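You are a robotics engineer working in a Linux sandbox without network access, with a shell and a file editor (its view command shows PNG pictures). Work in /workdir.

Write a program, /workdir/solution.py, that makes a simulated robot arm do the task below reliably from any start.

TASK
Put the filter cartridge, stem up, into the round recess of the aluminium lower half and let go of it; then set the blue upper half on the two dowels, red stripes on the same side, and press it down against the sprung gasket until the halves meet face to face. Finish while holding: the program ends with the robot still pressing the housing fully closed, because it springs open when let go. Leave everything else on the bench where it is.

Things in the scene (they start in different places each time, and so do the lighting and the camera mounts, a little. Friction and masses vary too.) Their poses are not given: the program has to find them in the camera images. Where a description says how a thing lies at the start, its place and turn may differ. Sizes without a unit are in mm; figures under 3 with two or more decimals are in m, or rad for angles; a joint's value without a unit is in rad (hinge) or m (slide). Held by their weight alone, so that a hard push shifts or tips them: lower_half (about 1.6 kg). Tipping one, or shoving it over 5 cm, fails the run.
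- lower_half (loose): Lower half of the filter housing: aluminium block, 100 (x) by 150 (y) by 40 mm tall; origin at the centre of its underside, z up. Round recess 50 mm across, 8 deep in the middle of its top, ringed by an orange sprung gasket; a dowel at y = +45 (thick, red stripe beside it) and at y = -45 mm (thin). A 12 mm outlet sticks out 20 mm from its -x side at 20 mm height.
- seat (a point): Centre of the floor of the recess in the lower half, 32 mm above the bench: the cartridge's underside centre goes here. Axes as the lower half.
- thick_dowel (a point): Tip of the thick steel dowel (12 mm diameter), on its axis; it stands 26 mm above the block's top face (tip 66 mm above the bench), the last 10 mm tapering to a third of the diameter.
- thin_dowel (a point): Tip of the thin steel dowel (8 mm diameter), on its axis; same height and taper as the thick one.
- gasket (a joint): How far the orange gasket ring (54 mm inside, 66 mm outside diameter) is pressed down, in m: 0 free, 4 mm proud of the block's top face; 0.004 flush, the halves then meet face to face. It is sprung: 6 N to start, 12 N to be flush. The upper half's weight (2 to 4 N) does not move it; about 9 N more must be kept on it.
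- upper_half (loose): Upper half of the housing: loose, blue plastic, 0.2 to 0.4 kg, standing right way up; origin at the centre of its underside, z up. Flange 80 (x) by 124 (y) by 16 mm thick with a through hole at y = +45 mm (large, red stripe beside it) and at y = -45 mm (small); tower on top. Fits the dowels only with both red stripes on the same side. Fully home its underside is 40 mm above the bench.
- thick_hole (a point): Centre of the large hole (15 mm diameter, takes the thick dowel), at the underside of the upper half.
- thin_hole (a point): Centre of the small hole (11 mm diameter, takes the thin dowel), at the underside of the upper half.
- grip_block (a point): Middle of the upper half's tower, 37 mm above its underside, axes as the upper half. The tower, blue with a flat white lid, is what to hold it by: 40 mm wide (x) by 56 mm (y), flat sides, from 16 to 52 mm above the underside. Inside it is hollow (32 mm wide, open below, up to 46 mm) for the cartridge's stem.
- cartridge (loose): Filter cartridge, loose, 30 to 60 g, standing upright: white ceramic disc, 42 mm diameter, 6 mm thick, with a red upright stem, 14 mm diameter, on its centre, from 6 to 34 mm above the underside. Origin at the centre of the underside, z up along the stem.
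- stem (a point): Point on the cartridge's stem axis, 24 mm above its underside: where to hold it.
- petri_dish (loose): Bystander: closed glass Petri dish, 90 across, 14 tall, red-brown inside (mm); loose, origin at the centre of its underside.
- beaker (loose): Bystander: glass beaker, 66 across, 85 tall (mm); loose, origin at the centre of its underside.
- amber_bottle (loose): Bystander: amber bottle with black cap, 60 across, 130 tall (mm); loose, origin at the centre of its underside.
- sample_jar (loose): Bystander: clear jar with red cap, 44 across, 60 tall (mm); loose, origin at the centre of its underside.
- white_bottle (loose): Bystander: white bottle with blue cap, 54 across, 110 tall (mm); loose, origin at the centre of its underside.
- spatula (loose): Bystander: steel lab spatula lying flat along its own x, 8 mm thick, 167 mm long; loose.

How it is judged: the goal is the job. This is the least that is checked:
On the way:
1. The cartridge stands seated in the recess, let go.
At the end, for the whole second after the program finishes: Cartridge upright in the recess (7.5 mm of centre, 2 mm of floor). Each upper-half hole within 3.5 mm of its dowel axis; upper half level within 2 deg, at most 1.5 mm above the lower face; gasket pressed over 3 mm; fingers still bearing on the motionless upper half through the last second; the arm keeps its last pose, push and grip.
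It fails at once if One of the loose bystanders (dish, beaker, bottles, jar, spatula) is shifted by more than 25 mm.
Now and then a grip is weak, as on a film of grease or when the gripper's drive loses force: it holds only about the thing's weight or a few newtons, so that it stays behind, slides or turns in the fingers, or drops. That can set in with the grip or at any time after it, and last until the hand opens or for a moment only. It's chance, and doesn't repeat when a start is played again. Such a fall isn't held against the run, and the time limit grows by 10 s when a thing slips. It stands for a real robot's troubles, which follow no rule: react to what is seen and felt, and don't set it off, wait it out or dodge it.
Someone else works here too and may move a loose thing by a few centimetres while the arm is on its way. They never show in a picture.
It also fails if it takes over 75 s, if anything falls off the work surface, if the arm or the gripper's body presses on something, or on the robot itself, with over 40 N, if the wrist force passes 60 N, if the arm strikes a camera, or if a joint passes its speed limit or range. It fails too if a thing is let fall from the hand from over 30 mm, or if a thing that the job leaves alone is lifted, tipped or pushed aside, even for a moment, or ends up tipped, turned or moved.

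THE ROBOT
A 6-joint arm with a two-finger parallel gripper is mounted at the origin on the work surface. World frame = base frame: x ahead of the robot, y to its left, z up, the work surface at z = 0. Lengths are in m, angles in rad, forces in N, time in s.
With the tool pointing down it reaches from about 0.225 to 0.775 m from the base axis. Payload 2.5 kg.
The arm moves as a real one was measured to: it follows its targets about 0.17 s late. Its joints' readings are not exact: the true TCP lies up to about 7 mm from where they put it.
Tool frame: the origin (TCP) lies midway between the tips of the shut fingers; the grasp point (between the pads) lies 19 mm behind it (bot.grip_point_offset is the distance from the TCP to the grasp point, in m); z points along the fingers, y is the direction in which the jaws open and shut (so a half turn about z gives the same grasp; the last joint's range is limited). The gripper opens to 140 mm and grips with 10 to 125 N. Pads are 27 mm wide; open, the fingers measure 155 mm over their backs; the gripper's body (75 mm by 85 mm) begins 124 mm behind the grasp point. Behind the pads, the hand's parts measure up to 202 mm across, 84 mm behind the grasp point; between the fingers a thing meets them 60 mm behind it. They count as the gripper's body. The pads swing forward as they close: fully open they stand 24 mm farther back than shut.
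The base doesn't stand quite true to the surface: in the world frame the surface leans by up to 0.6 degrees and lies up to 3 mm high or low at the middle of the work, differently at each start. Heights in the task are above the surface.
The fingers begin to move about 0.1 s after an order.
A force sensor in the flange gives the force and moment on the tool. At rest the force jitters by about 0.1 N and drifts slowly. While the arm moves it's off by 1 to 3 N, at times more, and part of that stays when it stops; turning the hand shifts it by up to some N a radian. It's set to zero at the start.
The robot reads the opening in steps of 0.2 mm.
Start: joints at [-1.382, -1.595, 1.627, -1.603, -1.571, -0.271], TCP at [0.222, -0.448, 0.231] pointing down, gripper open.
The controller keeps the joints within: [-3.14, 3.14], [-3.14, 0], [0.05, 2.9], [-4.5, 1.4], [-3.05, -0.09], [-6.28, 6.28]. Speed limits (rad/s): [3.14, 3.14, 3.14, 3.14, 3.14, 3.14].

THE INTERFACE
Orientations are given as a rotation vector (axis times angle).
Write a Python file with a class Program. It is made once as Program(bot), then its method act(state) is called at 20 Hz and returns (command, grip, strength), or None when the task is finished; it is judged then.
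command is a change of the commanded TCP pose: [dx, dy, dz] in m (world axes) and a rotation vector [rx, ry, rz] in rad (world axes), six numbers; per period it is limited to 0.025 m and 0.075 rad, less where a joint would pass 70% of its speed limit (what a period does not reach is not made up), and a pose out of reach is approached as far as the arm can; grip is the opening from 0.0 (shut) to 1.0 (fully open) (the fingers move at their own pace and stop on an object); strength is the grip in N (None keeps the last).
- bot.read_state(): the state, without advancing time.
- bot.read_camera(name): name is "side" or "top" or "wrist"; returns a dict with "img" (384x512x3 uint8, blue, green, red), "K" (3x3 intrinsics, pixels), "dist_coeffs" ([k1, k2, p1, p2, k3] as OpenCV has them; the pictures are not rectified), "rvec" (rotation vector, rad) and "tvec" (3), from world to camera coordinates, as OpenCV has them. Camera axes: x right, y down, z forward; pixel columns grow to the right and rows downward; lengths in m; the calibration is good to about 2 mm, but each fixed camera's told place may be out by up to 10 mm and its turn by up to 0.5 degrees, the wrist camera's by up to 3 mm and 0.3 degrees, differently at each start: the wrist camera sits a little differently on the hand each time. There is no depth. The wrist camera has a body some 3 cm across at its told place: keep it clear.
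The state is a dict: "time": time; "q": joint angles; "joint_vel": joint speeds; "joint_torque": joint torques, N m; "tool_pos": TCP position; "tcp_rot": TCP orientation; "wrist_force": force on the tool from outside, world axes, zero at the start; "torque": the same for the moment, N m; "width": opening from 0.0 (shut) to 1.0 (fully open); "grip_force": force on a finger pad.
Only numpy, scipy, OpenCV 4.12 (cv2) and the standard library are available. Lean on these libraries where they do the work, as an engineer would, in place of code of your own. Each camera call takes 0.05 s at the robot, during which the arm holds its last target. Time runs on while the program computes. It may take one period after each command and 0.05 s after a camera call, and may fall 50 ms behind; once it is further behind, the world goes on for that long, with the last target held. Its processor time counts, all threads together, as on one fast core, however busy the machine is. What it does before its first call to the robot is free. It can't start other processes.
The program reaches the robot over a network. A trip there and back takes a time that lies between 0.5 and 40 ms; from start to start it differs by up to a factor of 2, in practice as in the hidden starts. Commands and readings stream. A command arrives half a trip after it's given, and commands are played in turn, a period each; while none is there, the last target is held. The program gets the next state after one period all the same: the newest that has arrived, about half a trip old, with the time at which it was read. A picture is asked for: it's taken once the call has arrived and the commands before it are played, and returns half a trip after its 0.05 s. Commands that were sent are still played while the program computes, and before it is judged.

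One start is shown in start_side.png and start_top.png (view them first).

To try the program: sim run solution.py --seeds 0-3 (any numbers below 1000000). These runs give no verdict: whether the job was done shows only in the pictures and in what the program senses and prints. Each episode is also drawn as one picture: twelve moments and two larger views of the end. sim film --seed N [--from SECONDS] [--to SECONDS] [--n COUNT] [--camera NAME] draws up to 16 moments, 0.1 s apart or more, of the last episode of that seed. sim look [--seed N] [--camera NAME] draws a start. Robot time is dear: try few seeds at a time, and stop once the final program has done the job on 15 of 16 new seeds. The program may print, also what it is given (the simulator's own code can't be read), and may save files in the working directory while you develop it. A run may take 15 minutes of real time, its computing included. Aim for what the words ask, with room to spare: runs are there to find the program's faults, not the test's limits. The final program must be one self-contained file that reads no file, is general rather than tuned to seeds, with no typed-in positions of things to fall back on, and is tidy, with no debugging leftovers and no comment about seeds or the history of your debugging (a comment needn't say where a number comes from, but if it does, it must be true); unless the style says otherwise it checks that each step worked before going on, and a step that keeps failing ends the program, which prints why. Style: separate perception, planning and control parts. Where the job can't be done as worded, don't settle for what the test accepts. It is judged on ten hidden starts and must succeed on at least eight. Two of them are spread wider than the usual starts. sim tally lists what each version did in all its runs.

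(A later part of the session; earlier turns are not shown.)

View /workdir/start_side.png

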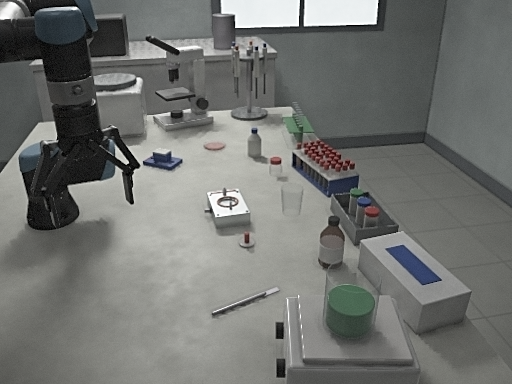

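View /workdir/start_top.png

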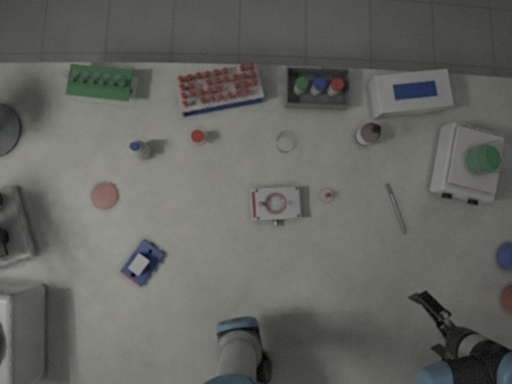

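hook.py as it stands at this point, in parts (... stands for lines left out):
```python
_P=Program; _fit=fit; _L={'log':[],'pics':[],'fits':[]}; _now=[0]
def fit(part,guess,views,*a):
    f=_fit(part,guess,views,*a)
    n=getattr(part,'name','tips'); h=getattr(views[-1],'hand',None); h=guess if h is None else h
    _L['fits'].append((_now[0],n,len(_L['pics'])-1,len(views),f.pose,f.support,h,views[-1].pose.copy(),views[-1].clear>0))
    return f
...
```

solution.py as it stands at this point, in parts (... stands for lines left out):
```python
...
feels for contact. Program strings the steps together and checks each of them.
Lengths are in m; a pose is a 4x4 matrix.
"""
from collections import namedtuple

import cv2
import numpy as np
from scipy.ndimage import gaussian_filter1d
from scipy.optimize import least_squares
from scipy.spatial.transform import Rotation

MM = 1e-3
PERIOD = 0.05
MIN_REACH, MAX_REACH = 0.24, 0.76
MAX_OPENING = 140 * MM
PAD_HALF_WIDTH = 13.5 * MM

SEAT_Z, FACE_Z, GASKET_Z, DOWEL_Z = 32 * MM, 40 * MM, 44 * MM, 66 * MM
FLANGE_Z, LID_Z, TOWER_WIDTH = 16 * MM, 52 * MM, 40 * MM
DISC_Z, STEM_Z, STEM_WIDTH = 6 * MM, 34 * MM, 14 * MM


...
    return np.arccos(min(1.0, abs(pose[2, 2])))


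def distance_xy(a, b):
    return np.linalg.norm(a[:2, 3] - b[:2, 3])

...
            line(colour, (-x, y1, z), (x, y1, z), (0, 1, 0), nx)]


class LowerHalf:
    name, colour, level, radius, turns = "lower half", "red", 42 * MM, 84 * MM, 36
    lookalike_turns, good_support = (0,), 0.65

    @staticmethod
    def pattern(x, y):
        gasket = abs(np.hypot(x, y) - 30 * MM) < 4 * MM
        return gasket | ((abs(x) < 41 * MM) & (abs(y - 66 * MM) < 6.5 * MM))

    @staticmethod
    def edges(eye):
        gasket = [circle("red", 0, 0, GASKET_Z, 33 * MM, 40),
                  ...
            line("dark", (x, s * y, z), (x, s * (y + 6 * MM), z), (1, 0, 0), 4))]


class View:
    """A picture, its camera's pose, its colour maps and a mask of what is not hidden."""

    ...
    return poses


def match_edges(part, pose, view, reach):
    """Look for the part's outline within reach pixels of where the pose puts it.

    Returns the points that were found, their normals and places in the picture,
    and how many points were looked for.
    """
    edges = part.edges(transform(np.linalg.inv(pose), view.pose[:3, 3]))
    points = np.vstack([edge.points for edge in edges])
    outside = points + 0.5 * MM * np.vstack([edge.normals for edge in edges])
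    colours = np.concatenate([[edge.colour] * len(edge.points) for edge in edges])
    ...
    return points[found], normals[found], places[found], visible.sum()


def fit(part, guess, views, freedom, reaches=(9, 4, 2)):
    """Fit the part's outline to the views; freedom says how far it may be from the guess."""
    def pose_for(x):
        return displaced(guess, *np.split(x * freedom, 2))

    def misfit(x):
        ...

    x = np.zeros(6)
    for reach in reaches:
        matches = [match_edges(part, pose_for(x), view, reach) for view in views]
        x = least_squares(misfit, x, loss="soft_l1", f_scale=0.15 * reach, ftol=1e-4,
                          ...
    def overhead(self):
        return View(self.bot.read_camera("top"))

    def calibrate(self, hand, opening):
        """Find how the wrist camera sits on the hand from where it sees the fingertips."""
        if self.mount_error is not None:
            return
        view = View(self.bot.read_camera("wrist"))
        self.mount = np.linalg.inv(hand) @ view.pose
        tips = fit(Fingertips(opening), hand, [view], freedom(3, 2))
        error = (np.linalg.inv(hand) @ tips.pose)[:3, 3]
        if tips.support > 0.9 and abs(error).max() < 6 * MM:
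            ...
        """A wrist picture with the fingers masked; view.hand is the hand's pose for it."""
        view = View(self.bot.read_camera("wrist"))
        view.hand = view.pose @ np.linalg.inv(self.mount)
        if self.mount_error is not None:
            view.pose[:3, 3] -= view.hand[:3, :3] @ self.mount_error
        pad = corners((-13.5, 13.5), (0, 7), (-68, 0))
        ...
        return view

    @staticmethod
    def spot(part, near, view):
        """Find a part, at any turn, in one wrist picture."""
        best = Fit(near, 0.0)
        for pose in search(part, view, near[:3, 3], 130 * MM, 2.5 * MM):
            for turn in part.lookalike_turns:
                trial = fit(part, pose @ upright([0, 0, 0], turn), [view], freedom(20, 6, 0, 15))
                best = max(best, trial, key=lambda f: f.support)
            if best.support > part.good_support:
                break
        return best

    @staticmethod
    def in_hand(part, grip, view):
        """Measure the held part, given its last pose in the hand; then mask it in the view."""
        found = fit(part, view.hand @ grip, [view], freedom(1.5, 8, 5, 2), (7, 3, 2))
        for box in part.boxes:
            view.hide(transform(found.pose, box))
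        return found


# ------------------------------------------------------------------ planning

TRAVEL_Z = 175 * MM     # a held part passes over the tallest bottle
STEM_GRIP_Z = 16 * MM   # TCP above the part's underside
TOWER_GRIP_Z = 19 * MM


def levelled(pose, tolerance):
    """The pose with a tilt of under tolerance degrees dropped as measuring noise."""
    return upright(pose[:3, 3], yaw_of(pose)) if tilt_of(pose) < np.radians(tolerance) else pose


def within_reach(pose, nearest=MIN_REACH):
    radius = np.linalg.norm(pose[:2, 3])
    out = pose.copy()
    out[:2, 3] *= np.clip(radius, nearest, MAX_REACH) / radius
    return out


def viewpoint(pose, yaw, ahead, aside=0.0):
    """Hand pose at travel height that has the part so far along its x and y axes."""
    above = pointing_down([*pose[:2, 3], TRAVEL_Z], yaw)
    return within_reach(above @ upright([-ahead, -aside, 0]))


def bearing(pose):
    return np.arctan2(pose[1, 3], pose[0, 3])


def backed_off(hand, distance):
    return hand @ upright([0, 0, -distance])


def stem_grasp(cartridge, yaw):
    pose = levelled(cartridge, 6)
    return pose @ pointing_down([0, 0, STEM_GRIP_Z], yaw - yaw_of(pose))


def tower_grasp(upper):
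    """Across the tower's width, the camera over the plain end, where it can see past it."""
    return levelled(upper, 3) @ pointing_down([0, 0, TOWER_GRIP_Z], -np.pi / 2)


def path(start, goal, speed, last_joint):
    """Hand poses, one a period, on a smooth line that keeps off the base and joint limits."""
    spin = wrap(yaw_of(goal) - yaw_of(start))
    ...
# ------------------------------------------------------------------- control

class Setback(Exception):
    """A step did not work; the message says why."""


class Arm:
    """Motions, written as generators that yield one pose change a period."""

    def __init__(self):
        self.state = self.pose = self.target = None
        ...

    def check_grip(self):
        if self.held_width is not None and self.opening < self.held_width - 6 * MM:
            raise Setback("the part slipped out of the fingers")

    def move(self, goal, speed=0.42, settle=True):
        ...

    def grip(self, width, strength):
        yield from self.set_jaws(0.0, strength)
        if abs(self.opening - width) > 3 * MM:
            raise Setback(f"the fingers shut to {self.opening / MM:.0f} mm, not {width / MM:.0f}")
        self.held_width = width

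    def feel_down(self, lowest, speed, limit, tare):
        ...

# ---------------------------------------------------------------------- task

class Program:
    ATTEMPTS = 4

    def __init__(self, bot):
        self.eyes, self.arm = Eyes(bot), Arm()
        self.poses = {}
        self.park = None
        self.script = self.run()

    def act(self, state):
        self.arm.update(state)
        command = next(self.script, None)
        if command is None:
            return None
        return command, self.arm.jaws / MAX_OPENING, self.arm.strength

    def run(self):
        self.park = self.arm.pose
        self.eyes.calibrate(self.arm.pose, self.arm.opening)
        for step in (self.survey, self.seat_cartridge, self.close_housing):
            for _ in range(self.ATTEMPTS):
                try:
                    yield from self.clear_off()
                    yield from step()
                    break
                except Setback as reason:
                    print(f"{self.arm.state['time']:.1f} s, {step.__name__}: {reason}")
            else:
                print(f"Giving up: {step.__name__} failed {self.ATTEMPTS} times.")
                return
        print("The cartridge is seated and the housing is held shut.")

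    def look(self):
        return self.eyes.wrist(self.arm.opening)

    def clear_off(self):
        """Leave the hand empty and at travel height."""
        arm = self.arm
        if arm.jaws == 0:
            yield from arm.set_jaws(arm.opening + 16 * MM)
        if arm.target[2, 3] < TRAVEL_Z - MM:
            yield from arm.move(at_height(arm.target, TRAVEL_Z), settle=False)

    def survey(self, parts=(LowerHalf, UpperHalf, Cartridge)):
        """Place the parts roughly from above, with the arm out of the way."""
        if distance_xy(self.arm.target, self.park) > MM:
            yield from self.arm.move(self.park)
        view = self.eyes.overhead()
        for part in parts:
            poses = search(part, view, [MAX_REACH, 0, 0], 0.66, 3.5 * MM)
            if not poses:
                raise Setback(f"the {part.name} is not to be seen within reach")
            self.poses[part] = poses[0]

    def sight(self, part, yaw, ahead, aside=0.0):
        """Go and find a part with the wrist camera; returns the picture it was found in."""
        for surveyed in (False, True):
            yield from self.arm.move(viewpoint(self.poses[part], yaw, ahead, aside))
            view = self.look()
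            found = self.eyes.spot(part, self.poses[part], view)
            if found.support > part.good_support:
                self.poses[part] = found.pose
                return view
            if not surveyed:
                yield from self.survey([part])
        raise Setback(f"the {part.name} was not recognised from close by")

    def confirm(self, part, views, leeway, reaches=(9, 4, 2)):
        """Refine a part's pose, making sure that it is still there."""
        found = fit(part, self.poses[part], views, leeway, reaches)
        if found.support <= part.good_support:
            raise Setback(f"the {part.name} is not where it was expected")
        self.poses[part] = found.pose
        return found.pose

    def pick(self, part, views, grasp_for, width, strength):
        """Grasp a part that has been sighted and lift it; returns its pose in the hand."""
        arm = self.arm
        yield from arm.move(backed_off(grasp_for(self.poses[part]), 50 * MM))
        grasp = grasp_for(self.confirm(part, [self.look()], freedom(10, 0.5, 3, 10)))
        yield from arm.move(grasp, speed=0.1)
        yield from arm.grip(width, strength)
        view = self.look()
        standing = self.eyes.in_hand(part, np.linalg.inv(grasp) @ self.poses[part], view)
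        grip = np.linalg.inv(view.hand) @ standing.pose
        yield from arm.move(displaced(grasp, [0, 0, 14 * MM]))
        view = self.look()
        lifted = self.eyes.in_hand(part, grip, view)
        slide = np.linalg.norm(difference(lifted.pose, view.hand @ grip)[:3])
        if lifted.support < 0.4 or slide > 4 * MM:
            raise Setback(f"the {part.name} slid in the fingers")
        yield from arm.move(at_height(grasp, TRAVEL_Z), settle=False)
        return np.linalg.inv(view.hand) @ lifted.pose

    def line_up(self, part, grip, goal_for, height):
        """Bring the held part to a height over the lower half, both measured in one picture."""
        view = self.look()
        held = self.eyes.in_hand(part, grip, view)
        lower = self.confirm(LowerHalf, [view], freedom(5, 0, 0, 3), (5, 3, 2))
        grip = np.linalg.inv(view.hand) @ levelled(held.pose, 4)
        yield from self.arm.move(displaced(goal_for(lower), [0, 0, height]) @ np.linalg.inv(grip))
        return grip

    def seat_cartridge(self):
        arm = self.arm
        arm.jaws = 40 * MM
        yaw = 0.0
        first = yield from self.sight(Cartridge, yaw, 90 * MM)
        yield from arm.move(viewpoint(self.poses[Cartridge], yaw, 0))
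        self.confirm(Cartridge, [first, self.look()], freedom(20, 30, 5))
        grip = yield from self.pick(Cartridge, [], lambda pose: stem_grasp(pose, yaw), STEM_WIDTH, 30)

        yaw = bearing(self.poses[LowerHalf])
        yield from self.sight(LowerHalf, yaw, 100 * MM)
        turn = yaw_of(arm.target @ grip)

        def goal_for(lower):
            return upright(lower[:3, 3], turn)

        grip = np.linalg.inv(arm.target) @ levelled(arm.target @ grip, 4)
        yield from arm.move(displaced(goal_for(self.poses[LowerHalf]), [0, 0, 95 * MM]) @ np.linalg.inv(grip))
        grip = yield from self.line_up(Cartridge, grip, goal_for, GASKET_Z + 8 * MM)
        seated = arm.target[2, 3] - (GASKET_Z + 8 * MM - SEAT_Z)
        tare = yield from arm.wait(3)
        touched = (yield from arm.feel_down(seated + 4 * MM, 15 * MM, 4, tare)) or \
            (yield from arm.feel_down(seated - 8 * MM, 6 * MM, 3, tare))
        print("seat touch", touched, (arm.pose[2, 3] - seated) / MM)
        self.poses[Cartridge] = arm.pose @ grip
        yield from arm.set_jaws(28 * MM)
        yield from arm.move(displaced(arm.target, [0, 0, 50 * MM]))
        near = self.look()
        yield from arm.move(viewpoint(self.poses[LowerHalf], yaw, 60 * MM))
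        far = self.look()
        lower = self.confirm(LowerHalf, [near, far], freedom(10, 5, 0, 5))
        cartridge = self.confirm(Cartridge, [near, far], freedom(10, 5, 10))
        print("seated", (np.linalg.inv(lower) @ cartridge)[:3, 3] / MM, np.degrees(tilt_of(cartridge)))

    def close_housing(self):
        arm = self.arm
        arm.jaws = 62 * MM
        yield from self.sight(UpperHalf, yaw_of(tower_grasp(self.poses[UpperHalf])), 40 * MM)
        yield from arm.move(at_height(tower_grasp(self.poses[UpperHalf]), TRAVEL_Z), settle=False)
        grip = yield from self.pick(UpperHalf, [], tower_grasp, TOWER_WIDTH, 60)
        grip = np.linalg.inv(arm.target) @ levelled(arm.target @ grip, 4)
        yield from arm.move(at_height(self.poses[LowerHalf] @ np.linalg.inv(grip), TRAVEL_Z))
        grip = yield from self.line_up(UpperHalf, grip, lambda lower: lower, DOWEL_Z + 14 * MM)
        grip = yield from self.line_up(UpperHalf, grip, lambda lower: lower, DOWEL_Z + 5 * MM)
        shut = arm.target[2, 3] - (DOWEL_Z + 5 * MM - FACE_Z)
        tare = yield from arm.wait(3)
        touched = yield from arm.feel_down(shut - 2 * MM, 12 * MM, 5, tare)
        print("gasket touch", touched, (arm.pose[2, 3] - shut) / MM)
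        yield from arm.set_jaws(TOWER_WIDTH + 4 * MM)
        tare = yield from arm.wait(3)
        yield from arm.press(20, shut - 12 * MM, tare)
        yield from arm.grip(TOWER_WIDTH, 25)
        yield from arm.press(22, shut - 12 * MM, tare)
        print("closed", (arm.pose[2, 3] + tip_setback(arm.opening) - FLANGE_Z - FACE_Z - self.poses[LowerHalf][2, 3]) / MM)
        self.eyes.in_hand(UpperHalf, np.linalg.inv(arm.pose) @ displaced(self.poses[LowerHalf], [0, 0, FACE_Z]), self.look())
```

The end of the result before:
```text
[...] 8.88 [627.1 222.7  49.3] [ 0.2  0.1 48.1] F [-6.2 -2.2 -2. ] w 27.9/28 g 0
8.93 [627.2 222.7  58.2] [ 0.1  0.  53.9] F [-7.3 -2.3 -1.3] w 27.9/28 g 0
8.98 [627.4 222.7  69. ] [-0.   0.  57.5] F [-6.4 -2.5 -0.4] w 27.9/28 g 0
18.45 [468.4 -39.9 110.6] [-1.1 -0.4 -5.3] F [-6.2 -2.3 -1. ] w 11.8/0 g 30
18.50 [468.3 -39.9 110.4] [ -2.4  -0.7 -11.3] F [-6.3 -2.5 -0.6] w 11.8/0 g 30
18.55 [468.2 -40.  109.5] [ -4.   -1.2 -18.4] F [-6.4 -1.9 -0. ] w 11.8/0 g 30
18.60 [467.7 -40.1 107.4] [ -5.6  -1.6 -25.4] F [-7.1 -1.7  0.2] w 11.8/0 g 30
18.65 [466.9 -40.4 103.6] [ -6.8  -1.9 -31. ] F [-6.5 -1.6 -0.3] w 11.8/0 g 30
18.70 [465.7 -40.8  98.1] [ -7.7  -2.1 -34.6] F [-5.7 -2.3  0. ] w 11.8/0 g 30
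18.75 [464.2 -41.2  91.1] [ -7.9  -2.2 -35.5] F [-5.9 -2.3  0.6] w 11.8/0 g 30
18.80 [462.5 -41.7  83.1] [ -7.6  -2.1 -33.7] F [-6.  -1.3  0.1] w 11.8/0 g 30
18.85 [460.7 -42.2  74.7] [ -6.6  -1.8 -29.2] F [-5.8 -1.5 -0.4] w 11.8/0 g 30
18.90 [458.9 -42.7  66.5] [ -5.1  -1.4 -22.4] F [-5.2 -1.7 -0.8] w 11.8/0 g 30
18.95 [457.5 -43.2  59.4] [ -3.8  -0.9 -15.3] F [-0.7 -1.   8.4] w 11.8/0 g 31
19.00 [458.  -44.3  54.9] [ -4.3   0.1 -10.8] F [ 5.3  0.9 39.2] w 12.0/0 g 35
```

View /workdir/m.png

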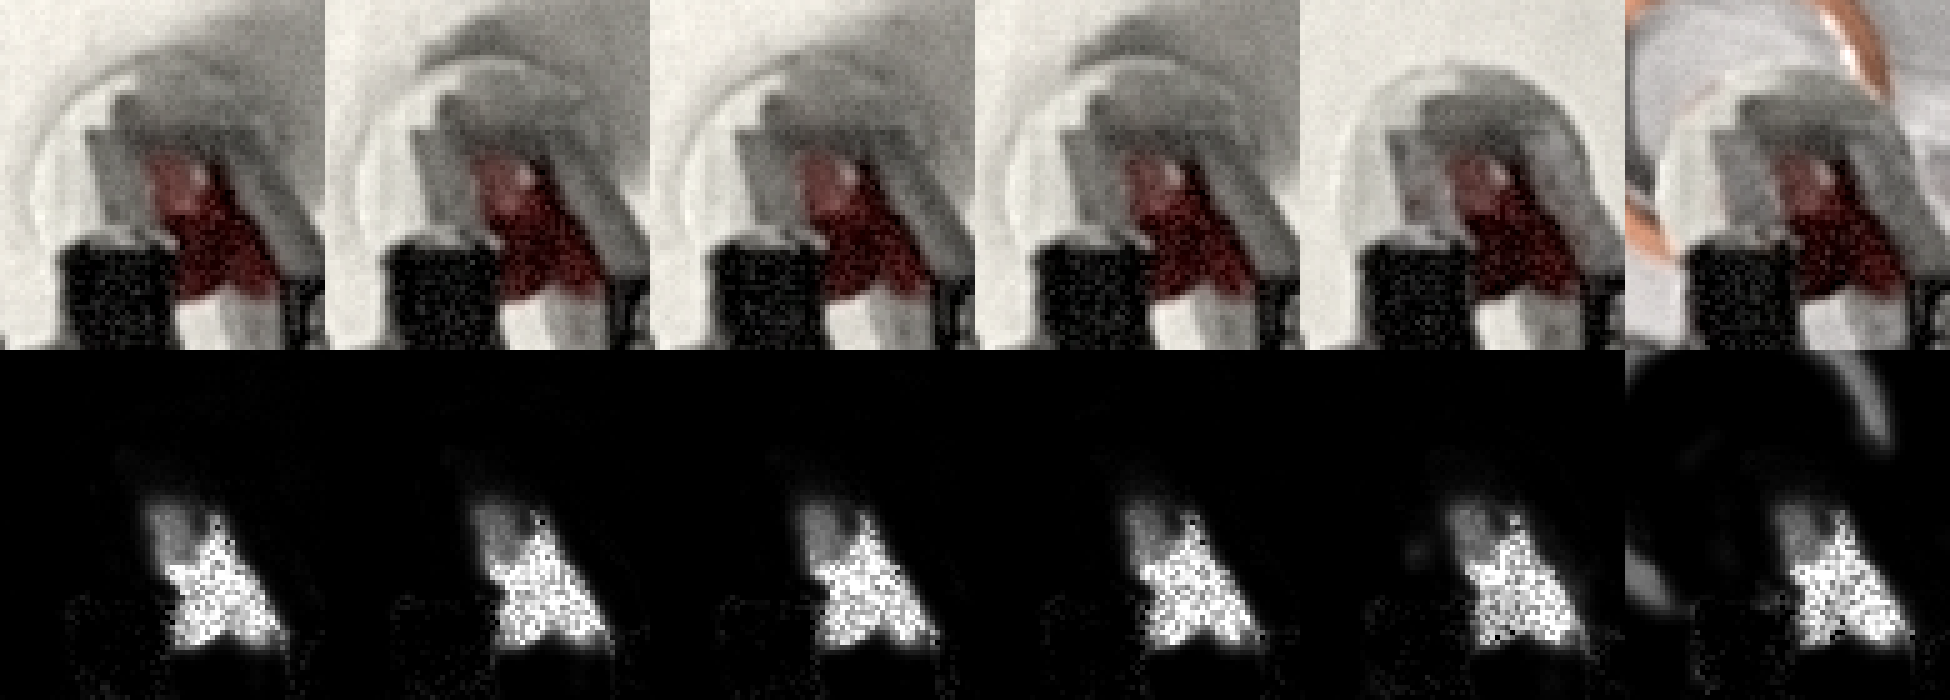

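```bash
cd /workdir; python3 - <<'E'
s=open('solution.py').read()
def between(a,b,new):
    global s
    i=s.index(a); j=s.index(b,i) if b else len(s); s=s[:i]+new+s[j:]
s=s.replace("MIN_REACH, MAX_REACH = 0.24, 0.76","MIN_REACH, MAX_REACH = 0.25, 0.77")
between("class LowerHalf","class View",'''class Part:
    """What a part looks like, in its own frame.

    The search looks for pattern(x, y) in one colour, at the height level, within
    radius of the origin, at so many turns. The fit uses the edges, and counts as
    good when more than good_support of them are found.
    """
    turns, lookalike_turns = 36, (0.0,)


class LowerHalf(Part):
    name, colour, level, radius, good_support = "lower half", "red", 42 * MM, 84 * MM, 0.7
    edges = [circle("red", 0, 0, GASKET_Z, 33 * MM, 40),
             circle("not red", 0, 0, GASKET_Z, 27 * MM, 40),
             *rectangle("red", 40 * MM, 61 * MM, 71 * MM, FACE_Z),        # stripe
             *[circle("dark", x * MM, y * MM, FACE_Z, 3.7 * MM, 12)       # screw heads
               for x in (-42, 42) for y in (-68, 55)]]

    @staticmethod
    def pattern(x, y):
        gasket = abs(np.hypot(x, y) - 30 * MM) < 4 * MM
        return gasket | ((abs(x) < 41 * MM) & (abs(y - 66 * MM) < 6.5 * MM))


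class UpperHalf(Part):
    name, colour, level, radius, good_support = "upper half", "blue", FLANGE_Z, 78 * MM, 0.8
    lookalike_turns = (0.0, np.pi)
    edges = [*rectangle("blue", 40 * MM, -62 * MM, 62 * MM, FLANGE_Z)[:3],
             *rectangle("red", 35 * MM, 56 * MM, 62 * MM, FLANGE_Z)[2:],  # stripe
             *rectangle("light", 20 * MM, -28 * MM, 28 * MM, LID_Z)]
    bodies = [corners((-40, 40), (-62, 62), (0, 16)) * MM,
              corners((-20, 20), (-28, 28), (16, 52)) * MM]
    width, opening, strength = 40 * MM, 62 * MM, 60.0

    @staticmethod
    def pattern(x, y):
        lid = (abs(x) < 20 * MM) & (abs(y) < 28 * MM)
        return ((abs(x) < 41 * MM) & (abs(y) < 62 * MM)) - 0.3 * lid


class Cartridge(Part):
    name, colour, level, radius, good_support = "cartridge", "red", 28 * MM, 20 * MM, 0.6
    turns = 1
    edges = [circle("red", 0, 0, STEM_Z, 7 * MM, 32), circle("light", 0, 0, DISC_Z, 21 * MM, 32)]
    bodies = [circle(None, 0, 0, DISC_Z / 2, 23 * MM, 16).points]
    width, opening, strength = 14 * MM, 38 * MM, 30.0

    @staticmethod
    def pattern(x, y):
        return np.hypot(x, y) < 9 * MM


def fingertip_edges(opening):
    """The tips' inner and front edges, in the tool frame."""
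    x, y, z = PAD_HALF_WIDTH, opening / 2, -tip_setback(opening)
    return [edge for s in (-1, 1) for edge in (
        line("dark", (-x, s * y, z), (x, s * y, z), (0, -s, 0), 12),
        line("dark", (x, s * y, z), (x, s * (y + 6 * MM), z), (1, 0, 0), 4))]


''')
s=s.replace('''FLANGE_Z, LID_Z, TOWER_WIDTH = 16 * MM, 52 * MM, 40 * MM
DISC_Z, STEM_Z, STEM_WIDTH = 6 * MM, 34 * MM, 14 * MM''','''FLANGE_Z, LID_Z = 16 * MM, 52 * MM
DISC_Z, STEM_Z = 6 * MM, 34 * MM''')
s=s.replace("def match_edges(part,","def match_edges(edges,").replace('''    edges = part.edges(transform(np.linalg.inv(pose), view.pose[:3, 3]))
''','').replace("def fit(part,","def fit(edges,").replace("match_edges(part,","match_edges(edges,").replace("fit(Fingertips(opening)","fit(fingertip_edges(opening)")
s=s.replace("Look for the part's outline within reach pixels of where the pose puts it","Look for the edges within reach pixels of where the pose puts them").replace("Fit the part's outline to the views; freedom says how far it may be from the guess","Fit the edges' pose to the views; leeway says how far it may be from the guess").replace("views, freedom, reaches","views, leeway, reaches").replace("x * freedom","x * leeway")
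between("    @staticmethod\n    def spot","# ------------------------------------------------------------------ planning",'''
def spot(part, near, view):
    """Find a part in a wrist picture: standing at any turn or, failing that, propped up."""
    candidates = search(part, view, near[:3, 3], 140 * MM, 2.5 * MM)
    guesses = [[pose @ upright([0, 0, 0], turn) for turn in part.lookalike_turns]
               for pose in candidates]
    trials = [(group, freedom(20, 8, 0, 15)) for group in guesses]
    if guesses and part is not LowerHalf:
        trials.append((propped_up(guesses[0], view), freedom(20, 10, 15, 15)))
    for group, leeway in trials:
        best = max((fit(part.edges, pose, [view], leeway) for pose in group),
                   key=lambda found: found.support)
        if best.support > part.good_support:
            return best.pose
    return None


def propped_up(poses, view):
    """Raised and leaning poses that look much like the standing ones in this view."""
    for pose in poses:
        ray = view.pose[:3, 3] - pose[:3, 3]
        for lift in (20 * MM, 50 * MM):
            for lean in ((0, 0, 0), (0.35, 0, 0), (-0.35, 0, 0), (0, 0.4, 0), (0, -0.4, 0)):
                yield displaced(pose, ray * lift / ray[2], pose[:3, :3] @ lean)


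def stem_slide(grip, view):
    """How far the held cartridge has slid, from the far rim of its shaded stem top."""
    rim = circle(None, *transform(grip, np.array([0, 0, STEM_Z])), Cartridge.width / 2, 36)
    far = rim.normals[:, 0] < -0.85
    slides = np.arange(-6, 18, 0.25) * MM
    points = rim.points[far] + slides[:, None, None] * [0, 0, 1]
    inside, outside = (
        sample(view.maps["light"], view.project(transform(view.hand, points + gap))).mean(axis=1)
        for gap in (-MM * rim.normals[far], MM * rim.normals[far]))
    return slides[np.argmax((outside - inside) / (inside + 0.5))]


def measure_grip(part, grip, view):
    """The held part's pose in the hand, given the last one known."""
    if part is Cartridge:
        return displaced(grip, [0, 0, stem_slide(grip, view)])
    for slide, swing in product((0, 12 * MM, 22 * MM), (0, 0.3, -0.3)):
        guess = view.hand @ displaced(grip, [25 * MM * swing, 0, slide], [0, swing, 0])
        found = fit(part.edges, guess, [view], freedom(3, 8, 4, 2), (7, 3, 2))
        if found.support > 0.7:
            return np.linalg.inv(view.hand) @ levelled(found.pose, 4)
    return None


def tall_things(centre, views):
    """Offsets from centre of edges that shift against its level between two views."""
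    ticks = np.arange(-160, 161, 2) * MM
    offsets = np.dstack([*np.meshgrid(ticks, ticks), np.zeros((len(ticks),) * 2)])
    slopes, seen = [], np.linalg.norm(offsets, axis=2) > 28 * MM
    for view in views:
        pixels = view.project(centre + offsets)
        slopes.append(gaussian_gradient_magnitude(sample(view.maps["light"], pixels), 1))
        seen &= minimum_filter(sample(view.clear, pixels), 9) > 0.99
    moved = [(a > 0.03) & (maximum_filter(b, 5) < 0.5 * a) for a, b in (slopes, slopes[::-1])]
    return offsets[seen & (moved[0] | moved[1])][:, :2]


''')
between("def levelled","def within_reach","")
s=s.replace("def distance_xy",'''def levelled(pose, tolerance):
    """The pose with a tilt of under tolerance degrees dropped as measuring noise."""
    return upright(pose[:3, 3], yaw_of(pose)) if tilt_of(pose) < np.radians(tolerance) else pose


def distance_xy''')
s=s.replace("import gaussian_filter1d","import (gaussian_filter1d, gaussian_gradient_magnitude, maximum_filter,\n                           minimum_filter)").replace("import namedtuple\n","import namedtuple\nfrom itertools import product\n")
s=s.replace("def within_reach(pose, nearest=MIN_REACH)","def within_reach(pose)").replace("radius, nearest, MAX","radius, MIN_REACH, MAX")
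s=s.replace("def stem_grasp",'''def roomiest_yaw(obstacles, yaw):
    """The yaw near the given one that keeps the hand's wide sides off the obstacles."""
    def crowding(turn):
        x, y = (obstacles @ upright([0, 0, 0], yaw + turn)[:2, :2]).T
        return np.sum(np.exp(-(x / (45 * MM)) ** 2 - (y / (110 * MM)) ** 4)) + 10 * abs(turn)

    return yaw + min(np.radians(np.arange(-90, 91, 15)), key=crowding)


def stem_grasp''')
s=s.replace("def path(",'''def placing(part, grip, lower, height, hand):
    """Hand pose that holds the part square over the lower half, its underside at height."""
    yaw = yaw_of(hand @ grip) if part is Cartridge else yaw_of(lower)
    return upright(lower[:3, 3] + [0, 0, height], yaw) @ np.linalg.inv(grip)


def is_seated(cartridge, lower):
    height = cartridge[2, 3] - lower[2, 3] - SEAT_Z
    return (distance_xy(cartridge, lower) < 5.5 * MM and abs(height) < 5 * MM
            and tilt_of(cartridge) < np.radians(6))


def is_on_dowels(upper, lower):
    height = upper[2, 3] - lower[2, 3] - GASKET_Z
    return (distance_xy(upper, lower) < 4 * MM and abs(height) < 8 * MM
            and abs(wrap(yaw_of(upper) - yaw_of(lower))) < np.radians(5))


def path(''')
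s=s.replace('''    """A step did not work; the message says why."""
''','''    """A step did not work; the message says why."""


class GripLost(Setback):
    """The part is no longer properly in the hand."""
''').replace('raise Setback("the part slipped out','raise GripLost("the part slipped out').replace("abs(self.opening - width) > 3 * MM","abs(self.opening - width) > 4.5 * MM").replace("self.held_width = width","self.held_width = self.opening")
between("class Program:",None,'''class Program:
    def __init__(self, bot):
        self.eyes, self.arm = Eyes(bot), Arm()
        self.poses = {}             # where each part was last known to stand
        self.held = None            # the part in the hand,
        self.grip = None            # its pose in the hand,
        self.taken_at = None        # and the hand's pose when it took it
        self.park = None
        self.script = self.run()

    def act(self, state):
        self.arm.update(state)
        command = next(self.script, None)
        if command is None:
            return None
        return command, self.arm.jaws / MAX_OPENING, self.arm.strength

    def run(self):
        self.park = self.arm.pose
        self.eyes.calibrate(self.arm.pose, self.arm.opening)
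        try:
            for step in (self.survey, self.install_cartridge, self.close_housing):
                yield from self.persist(step, self.clear_off, 5)
            print("The cartridge is seated and the housing is held shut.")
        except Setback as reason:
            print(f"Giving up: {reason}")

    def persist(self, step, recover, attempts):
        """Run a step, recovering after each setback, until it works or has failed too often."""
        for left in reversed(range(attempts)):
            try:
                return (yield from step())
            except Setback as reason:
                if not left or (isinstance(reason, GripLost) and recover != self.clear_off):
                    raise
                print(f"{self.arm.state['time']:.1f} s, {step.__name__}: {reason}; trying again")
            yield from recover()

    # Finding the parts

    def look(self):
        """A wrist picture. A held part is measured in it, and then masked."""
        self.eyes.calibrate(self.arm.pose, self.arm.opening, trust=self.held is None)
        view = self.eyes.wrist(self.arm.opening)
        if self.held:
            grip = measure_grip(self.held, self.grip, view)
            if grip is None or grip[2, 3] < self.grip[2, 3] - 7 * MM:
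                raise GripLost(f"the {self.held.name} is not where it should be in the hand")
            self.grip = grip
            for body in self.held.bodies:
                view.hide(transform(view.hand @ grip, body))
        return view

    def candidates(self, part):
        """Rough poses of a part from the overhead camera, with the arm out of its way."""
        if distance_xy(self.arm.target, self.park) > MM:
            yield from self.arm.move(pointing_down(self.park[:3, 3], yaw_of(self.arm.target)))
        poses = search(part, self.eyes.overhead(), [MAX_REACH, 0, 0], 0.7, 3.5 * MM)
        if not poses:
            raise Setback(f"the {part.name} is not to be seen within reach")
        return poses

    def survey(self):
        for part in (LowerHalf, UpperHalf, Cartridge):
            self.poses[part] = (yield from self.candidates(part))[0]

    def sight(self, part, yaw, ahead, aside=0.0):
        """Go and find a part with the wrist camera; returns the picture it was found in."""
        for lost in (False, True):
            for place in (yield from self.candidates(part)) if lost else [self.poses[part]]:
                yield from self.arm.move(viewpoint(place, yaw, ahead, aside))
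                view = self.look()
                pose = spot(part, place, view)
                if pose is not None:
                    self.poses[part] = pose
                    return view
        raise Setback(f"the {part.name} was not recognised from close by")

    def confirm(self, part, views, leeway):
        """Refine a part's pose, making sure that it is still there."""
        found = fit(part.edges, self.poses[part], views, leeway)
        shift = abs(difference(found.pose, self.poses[part])[:3])
        if found.support <= part.good_support or np.any(shift > 2 * leeway[:3] + 3 * MM):
            raise Setback(f"the {part.name} is not where it was expected")
        self.poses[part] = found.pose
        return found.pose

    # Handling a part

    def reach_for(self, part, grasp_for):
        """Bring the open fingers around a part, after a last look from just above it."""
        yield from self.arm.move(backed_off(grasp_for(self.poses[part]), 45 * MM))
        pose = self.confirm(part, [self.look()], freedom(10, 0.3, 3, 10))
        yield from self.arm.move(grasp_for(pose), speed=0.1)

    def take(self, part):
        """Shut the fingers, check that the part comes along, and lift it."""
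        arm = self.arm
        yield from arm.grip(part.width, part.strength)
        self.held, self.taken_at = part, arm.target
        self.grip = np.linalg.inv(arm.target) @ levelled(self.poses[part], 5)
        self.look()
        before = self.grip
        yield from arm.move(displaced(arm.target, [0, 0, 12 * MM]))
        self.look()
        if np.linalg.norm(difference(self.grip, before)[:3]) > 4 * MM:
            raise GripLost(f"the {part.name} slid in the fingers")
        yield from self.rise()

    def rise(self):
        arm = self.arm
        yield from arm.move(at_height(arm.target, max(TRAVEL_Z, arm.target[2, 3])), settle=False)

    def over_lower_half(self, height):
        return placing(self.held, self.grip, self.poses[LowerHalf], height, self.arm.target)

    def line_up(self, *heights):
        """Lower the held part by stages, each planned from a picture of it and the lower half."""
        for height in heights:
            self.confirm(LowerHalf, [self.look()], freedom(4, 0, 0, 3))
            yield from self.arm.move(self.over_lower_half(height), speed=0.25)

    def let_go(self, clearance):
        self.poses[self.held], self.held = self.arm.pose @ self.grip, None
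        yield from self.arm.set_jaws(self.arm.opening + clearance)

    def clear_off(self):
        """Leave the hand empty at travel height, putting a part that is still held back."""
        arm = self.arm
        if self.held:
            try:
                arm.check_grip()
                if distance_xy(arm.target, self.taken_at) > 5 * MM:
                    yield from self.rise()
                    yield from arm.move(at_height(self.taken_at, TRAVEL_Z))
                    yield from arm.move(displaced(self.taken_at, [0, 0, 40 * MM]))
                tare = yield from arm.wait(3)
                yield from arm.feel_down(self.taken_at[2, 3], 15 * MM, 4, tare)
                yield from self.let_go(16 * MM)
            except GripLost:
                fallen = arm.pose @ self.grip
                self.poses[self.held], self.held = upright([*fallen[:2, 3], 0], yaw_of(fallen)), None
                arm.held_width = None
        if arm.jaws == 0 and arm.opening > 3 * MM:
            yield from arm.set_jaws(arm.opening + 16 * MM)
        yield from self.rise()

    # The cartridge

    def install_cartridge(self):
        arm = self.arm
        arm.jaws = Cartridge.opening
        yaw = bearing(self.poses[Cartridge])
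        views = [(yield from self.sight(Cartridge, yaw, 85 * MM))]
        yield from arm.move(viewpoint(self.poses[Cartridge], yaw, 0))
        views.append(self.look())
        cartridge = self.confirm(Cartridge, views, freedom(20, 30, 10))
        if distance_xy(cartridge, self.poses[LowerHalf]) < 25 * MM:
            if is_seated(cartridge, self.confirm(LowerHalf, views, freedom(10, 8, 0, 5))):
                return
        yaw = roomiest_yaw(tall_things(cartridge[:3, 3], views), yaw)
        yield from arm.move(viewpoint(cartridge, yaw, 0), settle=False)
        yield from self.reach_for(Cartridge, lambda pose: stem_grasp(pose, yaw))
        yield from self.take(Cartridge)
        yield from self.persist(self.seat_cartridge, self.rise, 3)
        yield from self.let_go(14 * MM)
        yield from self.check_cartridge()

    def seat_cartridge(self):
        arm = self.arm
        yield from self.sight(LowerHalf, bearing(self.poses[LowerHalf]), 105 * MM)
        yield from arm.move(self.over_lower_half(DOWEL_Z + 25 * MM))
        yield from self.line_up(GASKET_Z + 8 * MM)
        self.confirm(LowerHalf, [self.look()], freedom(4, 0, 0, 3))
        seated = self.over_lower_half(SEAT_Z)
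        if distance_xy(seated, arm.target) > 2.5 * MM:
            raise Setback("the cartridge is not over the recess")
        tare = yield from arm.wait(3)
        touched = yield from arm.feel_down(seated[2, 3] - 5 * MM, 12 * MM, 3, tare)
        print("seat touch", touched, (arm.pose[2, 3] - seated[2, 3]) / MM, self.grip[:3, 3] / MM)
        if touched and arm.pose[2, 3] > seated[2, 3] + 6 * MM:
            raise Setback("the cartridge caught on the rim of the recess")

    def check_cartridge(self):
        """Back away, and see from two places that the cartridge stands in the recess."""
        arm = self.arm
        yield from arm.move(displaced(arm.target, [0, 0, 70 * MM]))
        views = [self.look()]
        yield from arm.move(viewpoint(self.poses[LowerHalf], yaw_of(arm.target), 70 * MM))
        views.append(self.look())
        lower = self.confirm(LowerHalf, views, freedom(10, 5, 0, 5))
        cartridge = self.confirm(Cartridge, views, freedom(10, 10, 10))
        print("seated", (np.linalg.inv(lower) @ cartridge)[:3, 3] / MM, np.degrees(tilt_of(cartridge)))
        if not is_seated(cartridge, lower):
            raise Setback("the cartridge is not seated")

    # The upper half

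    def close_housing(self):
        arm = self.arm
        arm.jaws = UpperHalf.opening
        yield from self.sight(UpperHalf, bearing(self.poses[UpperHalf]), 60 * MM)
        yield from arm.move(at_height(tower_grasp(self.poses[UpperHalf]), TRAVEL_Z), settle=False)
        yield from self.reach_for(UpperHalf, tower_grasp)
        if not is_on_dowels(self.poses[UpperHalf], self.poses[LowerHalf]):
            yield from self.take(UpperHalf)
            yield from self.persist(self.thread_dowels, self.find_lower_half, 3)
            yield from self.let_go(6 * MM)
        yield from self.press_shut()

    def find_lower_half(self):
        """Look for the lower half past the held upper half, from the base's side."""
        yield from self.rise()
        hand = self.arm.target
        outward = np.copysign(125 * MM, hand[:2, 1] @ hand[:2, 3])
        yield from self.sight(LowerHalf, yaw_of(hand), 40 * MM, outward)

    def thread_dowels(self):
        arm = self.arm
        yield from arm.move(at_height(self.over_lower_half(0), TRAVEL_Z))
        yield from self.line_up(DOWEL_Z + 16 * MM, DOWEL_Z + 4 * MM)
        resting = self.over_lower_half(GASKET_Z)[2, 3]
        tare = yield from arm.wait(3)
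        touched = yield from arm.feel_down(resting - 3 * MM, 14 * MM, 6, tare)
        print("gasket touch", touched, (arm.pose[2, 3] - resting) / MM, self.grip[:3, 3] / MM)
        if touched and arm.pose[2, 3] > resting + 6 * MM:
            raise Setback("the upper half caught on a dowel")

    def press_shut(self):
        """Press with the fingertips on the flange, so that the push needs no friction."""
        arm = self.arm
        shut = self.poses[LowerHalf][2, 3] + FACE_Z + FLANGE_Z - tip_setback(UpperHalf.width)
        yield from arm.move(pointing_down(arm.target[:3, 3], yaw_of(arm.target)), settle=False)
        tare = yield from arm.wait(4)
        yield from arm.feel_down(shut - 8 * MM, 8 * MM, 14, tare)
        yield from arm.grip(UpperHalf.width, 25)
        yield from arm.press(24, shut - 12 * MM, tare)
        print("closed", (arm.pose[2, 3] - shut) / MM, arm.force - tare)
        self.look()
''')
s=s.replace("def calibrate(self, hand, opening):","def calibrate(self, hand, opening, trust=True):").replace("if self.mount_error is not None:\n            return","if self.mount_error is not None or not trust:\n            return")
s=s.replace("levelled(cartridge, 6)","levelled(cartridge, 5)").replace("levelled(upper, 3)","levelled(upper, 5)")
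open('solution.py','w').write(s)
h=open('hook.py').read()
h=h.replace("n=getattr(part,'name','tips')","n=next((p.name for p in (LowerHalf,UpperHalf,Cartridge) if p.edges is part),'tips')")
open('hook.py','w').write(h)
E
cat solution.py hook.py > dev.py; sim run dev.py --seeds 0; python3 an.py -1 f; python3 an.py -1 p
```

View /workdir/m.png

```text
seed 0: ran (34.31 s, 0.77 s of it while the program computed)
  peaks (forces smoothed over 0.04 s; joint_speed as a share of its limit): {'wrist_N': 25.73, 'joint_speed': 0.41}
  printed:
    data/r_92171292.pkl
    seat touch True -1.385674169237086 [ 0.    0.   14.75]
    seated [ 0.75  0.36 31.4 ] 0.4970493094868164
    gasket touch True -1.5917238895311185 [-0.69  0.02 20.26]
    closed 2.1280293439433358 [-6.76  2.72 24.31]
    The cartridge is seated and the housing is held shut.
seed 0 drawn, picture: /workdir/pics/film_7_0.png
1 run
  0.0 tips       #0/1 [ 220.6 -445.8  233.1] yaw -63.7 tilt [-0.  0.] sup 1.00 inhand [-2.6  0.2 -1.9]
  4.0 cartridge  #4/1 [628.4 222.7  -2.8] yaw -166.2 tilt [ 0. -0.] sup 1.00 inhand [ 78.8  -0.2 177.8]
  5.1 cartridge  #5/2 [628.  223.3   4.3] yaw -166.3 tilt [-0.3 -0.9] sup 1.00 inhand [  0.1  -0.7 170.7]
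  6.3 cartridge  #6/1 [627.3 222.4   4.3] yaw -158.8 tilt [-0.2 -0.1] sup 0.93 inhand [-0.9  0.6 61.3]
 11.0 lower half #9/1 [470.5 -40.5   4.2] yaw -21.9 tilt [-0. -0.] sup 1.00 inhand [ 99.5   2.6 170.8]
 12.1 lower half #10/1 [470.  -40.5   4.2] yaw -21.9 tilt [-0.  0.] sup 0.99 inhand [ -0.    0.1 105.1]
 12.9 lower half #11/1 [469.9 -40.6   4.2] yaw -21.9 tilt [0. 0.] sup 0.95 inhand [-0.   0.1 66.4]
 17.2 lower half #13/2 [470.2 -40.5   4.4] yaw -21.9 tilt [-0.  0.] sup 0.99 inhand [ 70.   -0.1 170.4]
 17.2 cartridge  #13/2 [471.1 -40.4  35.8] yaw 177.1 tilt [-0.1 -0.5] sup 1.00 inhand [ 70.8  -0.2 139. ]
 18.8 upper half #14/1 [ 434.7 -361.4    4. ] yaw -33.9 tilt [-0.  0.] sup 1.00 inhand [ 63.6   1.8 170.9]
 18.8 upper half #14/1 [ 431.4 -366.3    3.6] yaw 146.1 tilt [-0.  0.] sup 0.76 inhand [ 64.2   7.7 171.3]
 21.7 upper half #15/1 [ 434.5 -361.6    3.5] yaw -34.0 tilt [-1.   0.1] sup 0.95 inhand [ 0.3  0.  64.7]
 23.2 upper half #16/1 [ 435.  -361.3    3.5] yaw -33.9 tilt [-1.5 -1.2] sup 1.00 inhand [-0.6 -0.  19.3]
 23.9 upper half #17/1 [ 434.8 -360.9   14.7] yaw -34.0 tilt [-1.6 -1.1] sup 0.97 inhand [-0.7 -0.1 19.4]
 26.3 upper half #18/1 [470.  -39.9 155.5] yaw -21.5 tilt [-0.9 -2.5] sup 1.00 inhand [-1.4  0.3 19.3]
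 26.3 lower half #18/1 [470.6 -41.4   4.4] yaw -21.8 tilt [-0.  0.] sup 1.00 inhand [ -0.2  -1.  170.4]
 27.2 upper half #19/1 [470.3 -42.   85.5] yaw -22.3 tilt [-1.3 -1.4] sup 0.98 inhand [-0.7  0.  20.3]
 27.2 lower half #19/1 [470.2 -41.    4.4] yaw -21.8 tilt [-0.  0.] sup 1.00 inhand [ -1.5   0.4 101.3]
```

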